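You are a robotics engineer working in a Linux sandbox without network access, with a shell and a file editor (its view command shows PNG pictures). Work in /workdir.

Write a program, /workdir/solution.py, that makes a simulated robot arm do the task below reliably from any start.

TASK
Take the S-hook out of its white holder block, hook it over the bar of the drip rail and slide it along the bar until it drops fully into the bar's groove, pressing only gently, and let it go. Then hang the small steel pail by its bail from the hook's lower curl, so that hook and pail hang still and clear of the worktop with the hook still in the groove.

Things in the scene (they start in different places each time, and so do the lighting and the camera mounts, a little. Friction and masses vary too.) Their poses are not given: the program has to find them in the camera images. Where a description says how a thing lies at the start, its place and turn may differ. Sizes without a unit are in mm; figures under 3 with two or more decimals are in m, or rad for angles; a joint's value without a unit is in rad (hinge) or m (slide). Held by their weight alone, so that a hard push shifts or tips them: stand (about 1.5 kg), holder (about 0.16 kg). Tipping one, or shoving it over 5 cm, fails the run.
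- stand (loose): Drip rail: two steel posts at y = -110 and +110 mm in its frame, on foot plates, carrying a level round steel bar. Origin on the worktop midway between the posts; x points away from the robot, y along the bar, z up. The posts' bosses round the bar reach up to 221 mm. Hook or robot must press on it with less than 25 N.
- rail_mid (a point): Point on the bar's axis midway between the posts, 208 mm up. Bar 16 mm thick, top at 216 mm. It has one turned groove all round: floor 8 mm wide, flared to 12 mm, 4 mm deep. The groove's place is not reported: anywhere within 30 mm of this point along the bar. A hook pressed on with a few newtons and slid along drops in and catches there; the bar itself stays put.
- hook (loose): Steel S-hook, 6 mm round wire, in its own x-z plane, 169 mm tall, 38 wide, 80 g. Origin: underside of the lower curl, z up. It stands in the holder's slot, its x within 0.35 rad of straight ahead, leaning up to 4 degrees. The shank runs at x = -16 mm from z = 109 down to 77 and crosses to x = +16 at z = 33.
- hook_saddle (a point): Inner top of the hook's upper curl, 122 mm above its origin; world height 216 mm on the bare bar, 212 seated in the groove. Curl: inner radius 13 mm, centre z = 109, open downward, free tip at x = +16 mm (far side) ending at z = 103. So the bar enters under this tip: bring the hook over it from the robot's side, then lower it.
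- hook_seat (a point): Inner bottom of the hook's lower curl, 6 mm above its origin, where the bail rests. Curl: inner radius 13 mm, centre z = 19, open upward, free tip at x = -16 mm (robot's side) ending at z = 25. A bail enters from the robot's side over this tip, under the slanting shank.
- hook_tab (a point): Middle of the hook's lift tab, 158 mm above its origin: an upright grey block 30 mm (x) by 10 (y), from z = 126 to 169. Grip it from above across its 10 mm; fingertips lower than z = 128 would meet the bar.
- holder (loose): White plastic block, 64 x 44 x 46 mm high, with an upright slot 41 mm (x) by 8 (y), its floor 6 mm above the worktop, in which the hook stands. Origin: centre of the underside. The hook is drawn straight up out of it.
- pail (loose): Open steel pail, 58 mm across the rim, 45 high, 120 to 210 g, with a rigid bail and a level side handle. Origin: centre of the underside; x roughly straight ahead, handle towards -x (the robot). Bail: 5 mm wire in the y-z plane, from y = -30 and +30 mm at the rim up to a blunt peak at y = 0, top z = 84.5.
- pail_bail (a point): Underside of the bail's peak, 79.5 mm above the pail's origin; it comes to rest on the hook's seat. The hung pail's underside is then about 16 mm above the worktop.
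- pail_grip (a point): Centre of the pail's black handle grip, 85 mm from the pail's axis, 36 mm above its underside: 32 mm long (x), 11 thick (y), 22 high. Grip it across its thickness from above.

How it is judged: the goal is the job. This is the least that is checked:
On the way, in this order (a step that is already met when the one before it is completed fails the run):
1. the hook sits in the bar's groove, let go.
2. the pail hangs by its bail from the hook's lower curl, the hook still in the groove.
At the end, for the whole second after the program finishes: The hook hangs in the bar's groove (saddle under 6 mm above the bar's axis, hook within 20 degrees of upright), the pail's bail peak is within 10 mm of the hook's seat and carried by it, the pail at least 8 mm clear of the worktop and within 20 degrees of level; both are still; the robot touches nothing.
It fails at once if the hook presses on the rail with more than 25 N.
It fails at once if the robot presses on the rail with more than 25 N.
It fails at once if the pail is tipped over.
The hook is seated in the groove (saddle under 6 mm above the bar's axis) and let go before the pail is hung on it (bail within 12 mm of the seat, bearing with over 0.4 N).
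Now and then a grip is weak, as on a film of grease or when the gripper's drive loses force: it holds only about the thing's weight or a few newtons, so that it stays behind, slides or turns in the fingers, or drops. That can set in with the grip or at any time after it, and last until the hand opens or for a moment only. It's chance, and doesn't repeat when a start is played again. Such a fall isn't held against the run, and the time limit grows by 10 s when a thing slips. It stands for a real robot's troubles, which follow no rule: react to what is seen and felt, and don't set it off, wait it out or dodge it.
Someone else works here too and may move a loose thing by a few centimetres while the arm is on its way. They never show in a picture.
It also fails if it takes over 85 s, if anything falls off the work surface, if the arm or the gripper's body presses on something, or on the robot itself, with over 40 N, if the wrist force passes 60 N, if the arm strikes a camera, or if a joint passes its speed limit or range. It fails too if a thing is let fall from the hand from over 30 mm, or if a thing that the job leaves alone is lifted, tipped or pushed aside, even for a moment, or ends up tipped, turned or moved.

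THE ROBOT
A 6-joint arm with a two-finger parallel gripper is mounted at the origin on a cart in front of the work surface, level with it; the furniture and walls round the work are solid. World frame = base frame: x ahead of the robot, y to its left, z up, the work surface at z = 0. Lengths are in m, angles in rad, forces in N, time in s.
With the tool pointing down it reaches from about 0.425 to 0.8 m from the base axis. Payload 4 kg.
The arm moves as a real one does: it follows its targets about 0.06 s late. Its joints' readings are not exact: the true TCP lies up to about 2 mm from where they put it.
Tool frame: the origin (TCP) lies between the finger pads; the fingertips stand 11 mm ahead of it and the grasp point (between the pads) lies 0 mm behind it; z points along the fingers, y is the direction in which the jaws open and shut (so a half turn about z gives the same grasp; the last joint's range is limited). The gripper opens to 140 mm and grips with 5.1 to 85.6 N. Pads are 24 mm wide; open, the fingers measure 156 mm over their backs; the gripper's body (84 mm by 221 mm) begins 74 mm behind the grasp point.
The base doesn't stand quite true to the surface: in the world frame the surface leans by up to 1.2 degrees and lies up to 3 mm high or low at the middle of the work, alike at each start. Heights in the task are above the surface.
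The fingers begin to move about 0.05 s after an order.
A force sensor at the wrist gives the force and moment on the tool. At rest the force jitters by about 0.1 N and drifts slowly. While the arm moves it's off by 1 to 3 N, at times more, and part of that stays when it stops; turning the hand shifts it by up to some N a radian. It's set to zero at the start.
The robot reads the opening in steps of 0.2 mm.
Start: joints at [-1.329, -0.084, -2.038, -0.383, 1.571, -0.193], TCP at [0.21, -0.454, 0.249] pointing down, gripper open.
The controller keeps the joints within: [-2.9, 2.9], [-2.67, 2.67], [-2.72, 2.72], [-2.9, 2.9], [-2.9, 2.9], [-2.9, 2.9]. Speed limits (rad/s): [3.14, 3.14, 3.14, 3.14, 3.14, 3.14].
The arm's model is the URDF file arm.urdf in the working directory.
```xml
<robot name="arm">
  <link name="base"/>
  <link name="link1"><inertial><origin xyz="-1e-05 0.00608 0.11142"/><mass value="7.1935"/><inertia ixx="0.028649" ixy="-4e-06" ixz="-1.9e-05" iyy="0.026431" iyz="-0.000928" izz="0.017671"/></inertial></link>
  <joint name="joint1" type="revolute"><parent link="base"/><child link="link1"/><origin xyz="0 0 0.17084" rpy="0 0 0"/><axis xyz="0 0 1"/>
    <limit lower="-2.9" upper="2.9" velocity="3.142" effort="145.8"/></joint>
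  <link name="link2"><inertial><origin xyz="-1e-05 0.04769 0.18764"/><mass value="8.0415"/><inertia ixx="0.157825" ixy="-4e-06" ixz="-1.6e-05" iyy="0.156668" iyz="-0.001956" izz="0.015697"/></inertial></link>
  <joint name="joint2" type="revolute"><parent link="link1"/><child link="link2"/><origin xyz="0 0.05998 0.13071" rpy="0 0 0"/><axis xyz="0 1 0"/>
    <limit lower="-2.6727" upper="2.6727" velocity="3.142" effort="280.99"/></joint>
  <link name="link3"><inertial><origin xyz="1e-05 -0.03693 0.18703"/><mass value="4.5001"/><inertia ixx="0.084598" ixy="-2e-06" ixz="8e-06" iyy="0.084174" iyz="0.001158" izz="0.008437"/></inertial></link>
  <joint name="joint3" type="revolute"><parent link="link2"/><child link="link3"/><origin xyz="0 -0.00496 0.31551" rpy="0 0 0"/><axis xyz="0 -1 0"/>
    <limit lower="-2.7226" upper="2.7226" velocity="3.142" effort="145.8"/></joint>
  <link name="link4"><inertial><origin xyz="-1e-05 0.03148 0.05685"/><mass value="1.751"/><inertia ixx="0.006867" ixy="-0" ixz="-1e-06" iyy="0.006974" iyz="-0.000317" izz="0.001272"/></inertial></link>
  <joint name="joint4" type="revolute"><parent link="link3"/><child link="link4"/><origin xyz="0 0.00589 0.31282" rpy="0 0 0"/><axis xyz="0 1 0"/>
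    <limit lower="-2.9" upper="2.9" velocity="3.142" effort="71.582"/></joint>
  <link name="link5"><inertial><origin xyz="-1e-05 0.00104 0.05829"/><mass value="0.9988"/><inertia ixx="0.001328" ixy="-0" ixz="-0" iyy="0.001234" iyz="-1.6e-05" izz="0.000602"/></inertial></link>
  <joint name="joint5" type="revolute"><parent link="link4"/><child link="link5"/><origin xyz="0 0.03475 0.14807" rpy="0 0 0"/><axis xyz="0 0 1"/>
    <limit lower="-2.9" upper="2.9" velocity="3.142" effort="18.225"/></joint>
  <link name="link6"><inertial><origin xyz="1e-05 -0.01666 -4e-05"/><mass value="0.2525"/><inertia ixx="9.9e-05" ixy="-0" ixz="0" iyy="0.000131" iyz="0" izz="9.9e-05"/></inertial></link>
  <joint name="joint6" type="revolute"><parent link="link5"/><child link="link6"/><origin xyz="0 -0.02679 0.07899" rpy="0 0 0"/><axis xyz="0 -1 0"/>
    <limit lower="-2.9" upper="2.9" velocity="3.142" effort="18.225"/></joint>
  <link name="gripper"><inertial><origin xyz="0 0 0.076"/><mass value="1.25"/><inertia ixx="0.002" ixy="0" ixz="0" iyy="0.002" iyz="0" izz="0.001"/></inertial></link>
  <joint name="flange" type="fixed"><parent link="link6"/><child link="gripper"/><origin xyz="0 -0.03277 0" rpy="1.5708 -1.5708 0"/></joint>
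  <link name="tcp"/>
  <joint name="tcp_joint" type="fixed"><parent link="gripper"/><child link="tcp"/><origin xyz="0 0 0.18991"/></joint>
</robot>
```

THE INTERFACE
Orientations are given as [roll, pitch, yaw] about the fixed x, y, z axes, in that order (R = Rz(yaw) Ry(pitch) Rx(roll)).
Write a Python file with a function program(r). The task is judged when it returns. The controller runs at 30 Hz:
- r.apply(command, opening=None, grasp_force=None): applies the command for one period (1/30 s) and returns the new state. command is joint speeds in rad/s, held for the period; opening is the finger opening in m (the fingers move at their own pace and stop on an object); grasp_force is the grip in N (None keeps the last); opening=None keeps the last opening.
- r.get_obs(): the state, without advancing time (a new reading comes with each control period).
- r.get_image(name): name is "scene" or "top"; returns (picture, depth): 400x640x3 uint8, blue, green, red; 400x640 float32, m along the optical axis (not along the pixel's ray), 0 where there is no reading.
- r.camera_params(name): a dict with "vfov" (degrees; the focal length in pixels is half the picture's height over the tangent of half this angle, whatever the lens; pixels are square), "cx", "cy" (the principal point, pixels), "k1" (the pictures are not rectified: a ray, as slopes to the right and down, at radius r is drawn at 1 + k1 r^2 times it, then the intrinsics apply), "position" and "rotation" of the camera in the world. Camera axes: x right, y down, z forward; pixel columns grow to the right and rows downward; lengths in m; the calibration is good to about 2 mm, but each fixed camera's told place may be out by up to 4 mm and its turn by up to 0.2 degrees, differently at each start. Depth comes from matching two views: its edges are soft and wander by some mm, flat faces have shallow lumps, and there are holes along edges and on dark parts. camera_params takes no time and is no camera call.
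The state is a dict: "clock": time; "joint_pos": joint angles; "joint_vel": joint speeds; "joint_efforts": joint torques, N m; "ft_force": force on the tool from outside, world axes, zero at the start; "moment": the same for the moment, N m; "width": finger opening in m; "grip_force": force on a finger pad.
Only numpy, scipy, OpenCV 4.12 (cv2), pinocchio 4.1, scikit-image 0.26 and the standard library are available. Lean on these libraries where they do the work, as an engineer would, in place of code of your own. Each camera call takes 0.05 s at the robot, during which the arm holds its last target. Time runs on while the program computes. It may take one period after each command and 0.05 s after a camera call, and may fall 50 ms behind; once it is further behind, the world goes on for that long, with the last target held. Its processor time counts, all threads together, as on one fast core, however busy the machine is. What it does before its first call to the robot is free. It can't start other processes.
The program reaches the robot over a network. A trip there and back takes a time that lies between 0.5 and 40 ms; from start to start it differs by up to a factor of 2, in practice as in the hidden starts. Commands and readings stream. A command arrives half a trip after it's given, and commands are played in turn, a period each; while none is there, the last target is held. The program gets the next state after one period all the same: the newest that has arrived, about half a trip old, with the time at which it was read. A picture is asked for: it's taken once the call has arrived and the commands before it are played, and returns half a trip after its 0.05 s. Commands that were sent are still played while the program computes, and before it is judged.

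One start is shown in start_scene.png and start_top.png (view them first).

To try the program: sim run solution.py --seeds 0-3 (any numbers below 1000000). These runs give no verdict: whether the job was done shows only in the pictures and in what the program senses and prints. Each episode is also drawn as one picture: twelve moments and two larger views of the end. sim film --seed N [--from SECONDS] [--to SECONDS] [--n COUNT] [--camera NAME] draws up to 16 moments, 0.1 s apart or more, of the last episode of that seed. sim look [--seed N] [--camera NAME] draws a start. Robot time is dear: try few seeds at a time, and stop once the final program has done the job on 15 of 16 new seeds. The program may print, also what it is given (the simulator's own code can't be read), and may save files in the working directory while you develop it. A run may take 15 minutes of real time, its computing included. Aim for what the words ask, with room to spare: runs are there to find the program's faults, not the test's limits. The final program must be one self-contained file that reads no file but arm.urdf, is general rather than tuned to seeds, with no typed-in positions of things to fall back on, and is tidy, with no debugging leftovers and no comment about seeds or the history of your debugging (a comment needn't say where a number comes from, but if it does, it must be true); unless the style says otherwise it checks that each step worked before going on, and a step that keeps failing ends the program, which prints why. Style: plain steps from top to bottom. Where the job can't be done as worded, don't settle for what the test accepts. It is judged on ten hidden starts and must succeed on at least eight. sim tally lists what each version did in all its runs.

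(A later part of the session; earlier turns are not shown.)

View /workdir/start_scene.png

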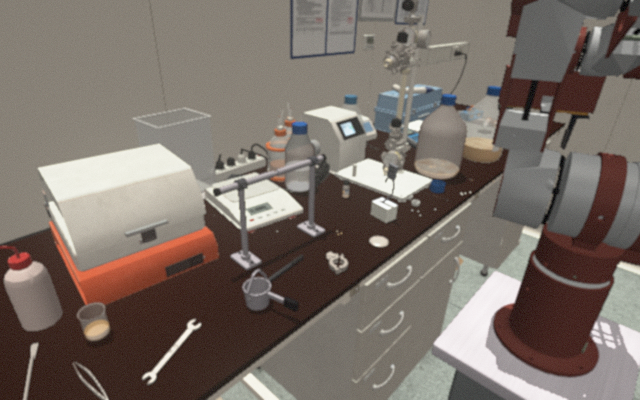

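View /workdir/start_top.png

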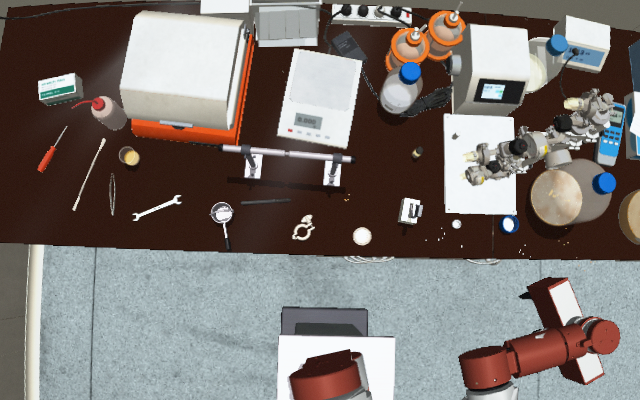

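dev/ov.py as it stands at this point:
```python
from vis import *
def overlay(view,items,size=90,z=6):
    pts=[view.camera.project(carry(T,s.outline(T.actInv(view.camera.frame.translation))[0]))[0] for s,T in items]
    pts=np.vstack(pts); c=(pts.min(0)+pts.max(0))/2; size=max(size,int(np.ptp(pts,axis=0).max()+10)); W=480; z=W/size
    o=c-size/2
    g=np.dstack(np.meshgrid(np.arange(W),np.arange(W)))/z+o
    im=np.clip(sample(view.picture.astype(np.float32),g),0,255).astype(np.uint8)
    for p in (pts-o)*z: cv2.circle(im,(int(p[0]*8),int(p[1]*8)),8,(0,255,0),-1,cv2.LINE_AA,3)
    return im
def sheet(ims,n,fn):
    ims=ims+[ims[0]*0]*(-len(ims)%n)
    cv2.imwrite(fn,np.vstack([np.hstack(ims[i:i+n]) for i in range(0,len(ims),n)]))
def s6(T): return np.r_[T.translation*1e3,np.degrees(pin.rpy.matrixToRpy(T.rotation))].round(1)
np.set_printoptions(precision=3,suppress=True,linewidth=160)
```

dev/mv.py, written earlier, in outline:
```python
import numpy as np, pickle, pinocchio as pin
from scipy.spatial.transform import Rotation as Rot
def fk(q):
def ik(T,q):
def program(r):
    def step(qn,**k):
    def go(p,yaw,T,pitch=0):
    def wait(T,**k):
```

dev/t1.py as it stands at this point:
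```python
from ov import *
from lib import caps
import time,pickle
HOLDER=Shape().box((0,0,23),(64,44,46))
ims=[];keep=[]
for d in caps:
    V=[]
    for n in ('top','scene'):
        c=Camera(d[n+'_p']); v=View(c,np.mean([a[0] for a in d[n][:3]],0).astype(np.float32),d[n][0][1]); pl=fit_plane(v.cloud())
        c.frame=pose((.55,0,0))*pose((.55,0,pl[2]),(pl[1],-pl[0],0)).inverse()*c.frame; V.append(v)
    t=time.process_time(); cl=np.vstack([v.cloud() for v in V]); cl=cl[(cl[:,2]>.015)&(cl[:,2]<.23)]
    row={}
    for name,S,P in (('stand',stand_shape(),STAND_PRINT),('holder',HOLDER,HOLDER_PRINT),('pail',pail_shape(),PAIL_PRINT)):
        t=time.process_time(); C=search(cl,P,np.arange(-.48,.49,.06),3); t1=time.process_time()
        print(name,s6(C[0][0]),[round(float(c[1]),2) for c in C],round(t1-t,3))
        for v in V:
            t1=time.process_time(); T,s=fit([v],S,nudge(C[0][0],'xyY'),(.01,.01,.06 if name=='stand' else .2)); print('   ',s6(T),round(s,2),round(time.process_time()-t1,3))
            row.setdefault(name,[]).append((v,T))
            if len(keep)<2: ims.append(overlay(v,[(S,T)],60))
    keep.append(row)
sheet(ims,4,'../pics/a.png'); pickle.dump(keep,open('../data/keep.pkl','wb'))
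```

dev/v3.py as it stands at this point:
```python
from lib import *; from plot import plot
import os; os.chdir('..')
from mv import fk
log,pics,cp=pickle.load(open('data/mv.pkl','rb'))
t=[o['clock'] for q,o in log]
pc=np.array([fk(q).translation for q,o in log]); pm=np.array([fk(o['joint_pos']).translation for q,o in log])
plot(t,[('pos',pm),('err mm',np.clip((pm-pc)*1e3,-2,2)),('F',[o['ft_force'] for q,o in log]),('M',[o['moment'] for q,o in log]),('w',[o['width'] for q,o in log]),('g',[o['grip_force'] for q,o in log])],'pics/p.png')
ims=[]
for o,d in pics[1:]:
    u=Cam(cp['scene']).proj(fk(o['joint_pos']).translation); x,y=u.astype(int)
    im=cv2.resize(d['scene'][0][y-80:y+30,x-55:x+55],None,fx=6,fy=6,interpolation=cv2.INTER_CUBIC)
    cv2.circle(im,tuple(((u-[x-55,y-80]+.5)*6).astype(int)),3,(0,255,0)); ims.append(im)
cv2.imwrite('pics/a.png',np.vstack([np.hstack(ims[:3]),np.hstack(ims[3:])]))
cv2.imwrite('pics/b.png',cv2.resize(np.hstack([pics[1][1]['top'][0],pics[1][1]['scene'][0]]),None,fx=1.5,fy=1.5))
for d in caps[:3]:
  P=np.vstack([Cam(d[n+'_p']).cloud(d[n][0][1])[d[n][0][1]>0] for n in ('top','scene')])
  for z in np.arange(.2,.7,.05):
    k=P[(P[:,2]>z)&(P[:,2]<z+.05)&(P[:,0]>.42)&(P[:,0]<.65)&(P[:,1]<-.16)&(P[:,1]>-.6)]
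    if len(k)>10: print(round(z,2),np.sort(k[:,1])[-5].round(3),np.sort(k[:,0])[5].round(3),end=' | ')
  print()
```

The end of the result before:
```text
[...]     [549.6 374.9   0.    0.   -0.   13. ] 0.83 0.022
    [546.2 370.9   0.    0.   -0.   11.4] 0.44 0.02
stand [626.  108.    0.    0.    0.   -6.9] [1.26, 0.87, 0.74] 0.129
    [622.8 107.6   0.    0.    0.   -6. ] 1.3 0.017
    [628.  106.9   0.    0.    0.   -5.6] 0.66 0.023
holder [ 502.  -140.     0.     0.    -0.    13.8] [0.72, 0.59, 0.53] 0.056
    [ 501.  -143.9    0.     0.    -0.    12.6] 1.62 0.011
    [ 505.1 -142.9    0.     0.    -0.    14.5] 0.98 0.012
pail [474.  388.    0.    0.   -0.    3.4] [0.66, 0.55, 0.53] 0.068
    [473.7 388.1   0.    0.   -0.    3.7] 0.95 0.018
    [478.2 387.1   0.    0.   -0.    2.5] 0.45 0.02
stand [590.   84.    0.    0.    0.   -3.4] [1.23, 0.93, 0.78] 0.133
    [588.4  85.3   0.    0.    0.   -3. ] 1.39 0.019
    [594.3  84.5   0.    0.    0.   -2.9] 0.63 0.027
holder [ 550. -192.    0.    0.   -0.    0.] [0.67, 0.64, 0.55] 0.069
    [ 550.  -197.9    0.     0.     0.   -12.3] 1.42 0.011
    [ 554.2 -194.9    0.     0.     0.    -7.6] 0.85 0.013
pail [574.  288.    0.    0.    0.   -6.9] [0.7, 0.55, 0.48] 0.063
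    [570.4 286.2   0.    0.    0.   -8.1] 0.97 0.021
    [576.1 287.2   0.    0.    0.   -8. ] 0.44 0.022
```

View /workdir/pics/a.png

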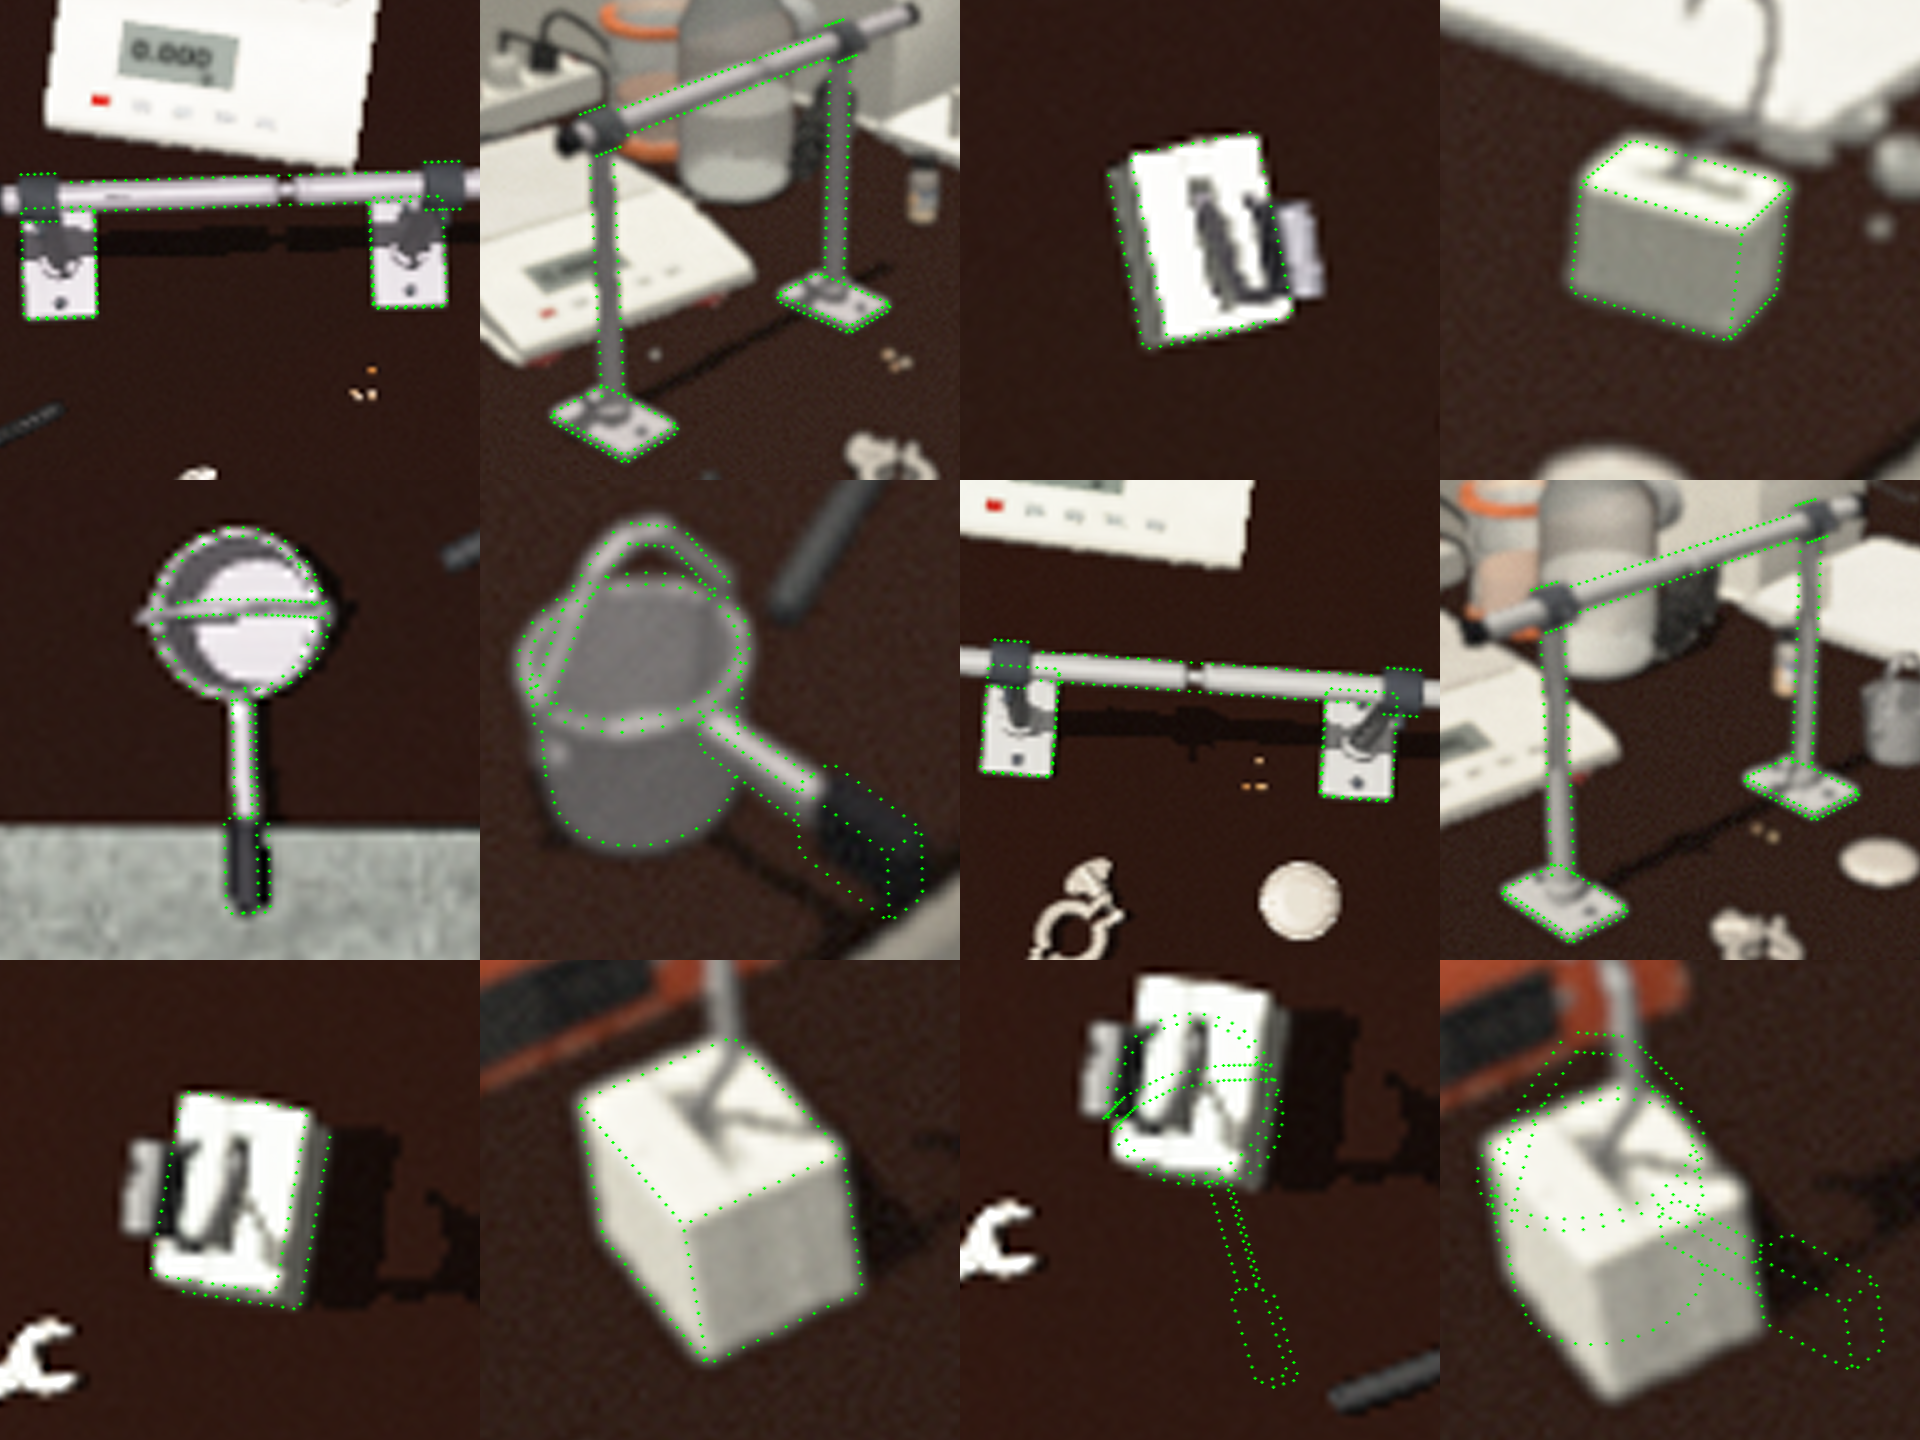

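```bash
cd /workdir/dev; cat > t2.py <<'E'
from ov import *
import pickle, inspect, os
keep=pickle.load(open('../data/keep.pkl','rb'))
def sc(v,S,T):
    p,m=edge_profiles(v,S,nudge(T,'x'),np.zeros(1),np.ones(1)*.01,2); return p[:,2].mean()
def tune(fn,obs,axes,spread,steps={}):
    P={k:v.default for k,v in inspect.signature(fn).parameters.items()}
    for it in range(3):
        S=fn(**P); obs=[(v,fit([v],S,nudge(T,axes),spread)[0]) for v,T in obs]
        for k in P:
            c=P[k]+np.arange(-2,2.1,.5)*steps.get(k,1); s=[]
            for x in c:
                S=fn(**{**P,k:x}); s.append(np.mean([sc(v,S,T) for v,T in obs]))
            P[k]=float(c[np.argmax(s)])
        print(P,max(s))
    return obs,fn(**P)
ims=[]
o,S=tune(stand_shape,[x for r in keep for x in r['stand']],'xyY',(.004,.004,.02))
o,S=tune(pail_shape,[x for i,r in enumerate(keep) if i not in(1,2) for x in r['pail']],'xyY',(.004,.004,.05),dict(rr=.25,rt=.5))
ims+=[overlay(v,[(S,T)],60) for v,T in o[:4]]
os.chdir('..'); from mv import fk
log,pics,cp=pickle.load(open('data/mv.pkl','rb'))
C={n:Camera(cp[n]) for n in cp}
obs=[(View(C[n],d[n][0].astype(np.float32),d[n][1]),fk(o['joint_pos'])) for o,d in [pics[i] for i in (1,4,5,6)] for n in C]
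T0=[T for v,T in obs]
o,S=tune(hand_shape,obs,'xy',(.006,.006),dict(tz=.5,px=.5))
for (v,T),t0 in zip(o,T0): print((T.translation-t0.translation)*1e3)
ims+=[overlay(v,[(S,T)],60) for v,T in o]
sheet(ims,4,'pics/a.png')
out=[]
for r in keep[3:]:
    cl=np.vstack([v.cloud() for v,T in r['holder']]); cl=cl[(cl[:,0]>.4)&(cl[:,0]<.7)&(cl[:,1]>-.5)&(cl[:,1]<-.05)&(cl[:,2]>0)&(cl[:,2]<.7)]
    im=np.zeros((700,450,3),np.uint8); col=cv2.applyColorMap(((cl[:,0]-.4)/.3*255).astype(np.uint8)[:,None],cv2.COLORMAP_TURBO)[:,0]
    for p,c in zip(cl,col): cv2.circle(im,(int((-.05-p[1])*1e3),int(699-p[2]*1e3)),1,c.tolist(),-1)
    for z in range(0,700,100): cv2.line(im,(0,z),(450,z),(90,)*3); cv2.line(im,(z+50,0),(z+50,700),(90,)*3)
    out.append(im)
out.append(cv2.resize(keep[5]['holder'][1][0].picture[0:233,340:490].astype(np.uint8),(450,700)))
cv2.imwrite('pics/b.png',np.hstack(out))
E
OMP_NUM_THREADS=1 python3 t2.py
```

View /workdir/pics/a.png

View /workdir/pics/b.png

```text
{'fx': 69.5, 'fy': 45.0, 'fz': 6.0, 'pr': 7.0, 'br': 12.5, 'bl': 9.0} 1.7531389
{'fx': 69.0, 'fy': 45.5, 'fz': 6.0, 'pr': 7.0, 'br': 12.5, 'bl': 9.0} 1.7530556
{'fx': 69.0, 'fy': 45.0, 'fz': 6.0, 'pr': 7.0, 'br': 12.5, 'bl': 9.0} 1.7525554
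{'rb': 24.0, 'rt': 28.25, 'rr': 1.5, 'zr': 44.0, 'by': 16.5, 'bz': 71.5, 'sw': 6.0, 'sh': 9.0, 'sz': 37.0} 1.453627
{'rb': 24.0, 'rt': 28.5, 'rr': 1.375, 'zr': 44.0, 'by': 16.5, 'bz': 71.5, 'sw': 6.0, 'sh': 7.0, 'sz': 38.0} 1.4610078
{'rb': 23.5, 'rt': 29.0, 'rr': 0.875, 'zr': 45.0, 'by': 16.5, 'bz': 71.5, 'sw': 6.0, 'sh': 5.0, 'sz': 39.0} 1.4944563
{'px': 24.0, 'py': 105.0, 'bx': 48.5, 'by': 219.5, 'bz': -92.0, 'tz': -189.5} 1.6689789
{'px': 24.0, 'py': 105.0, 'bx': 48.5, 'by': 219.5, 'bz': -92.5, 'tz': -189.25} 1.6746092
{'px': 24.0, 'py': 105.0, 'bx': 48.5, 'by': 219.5, 'bz': -92.5, 'tz': -189.25} 1.6763766
[ 3.987 -1.126  0.04 ]
[-3.486 -2.739 -0.033]
[ 3.933 -0.968  0.038]
[-2.711 -3.236 -0.025]
[ 3.955 -0.97   0.038]
[-3.19  -2.053 -0.03 ]
[ 3.9   -1.003  0.038]
[-3.005 -3.624 -0.028]
```

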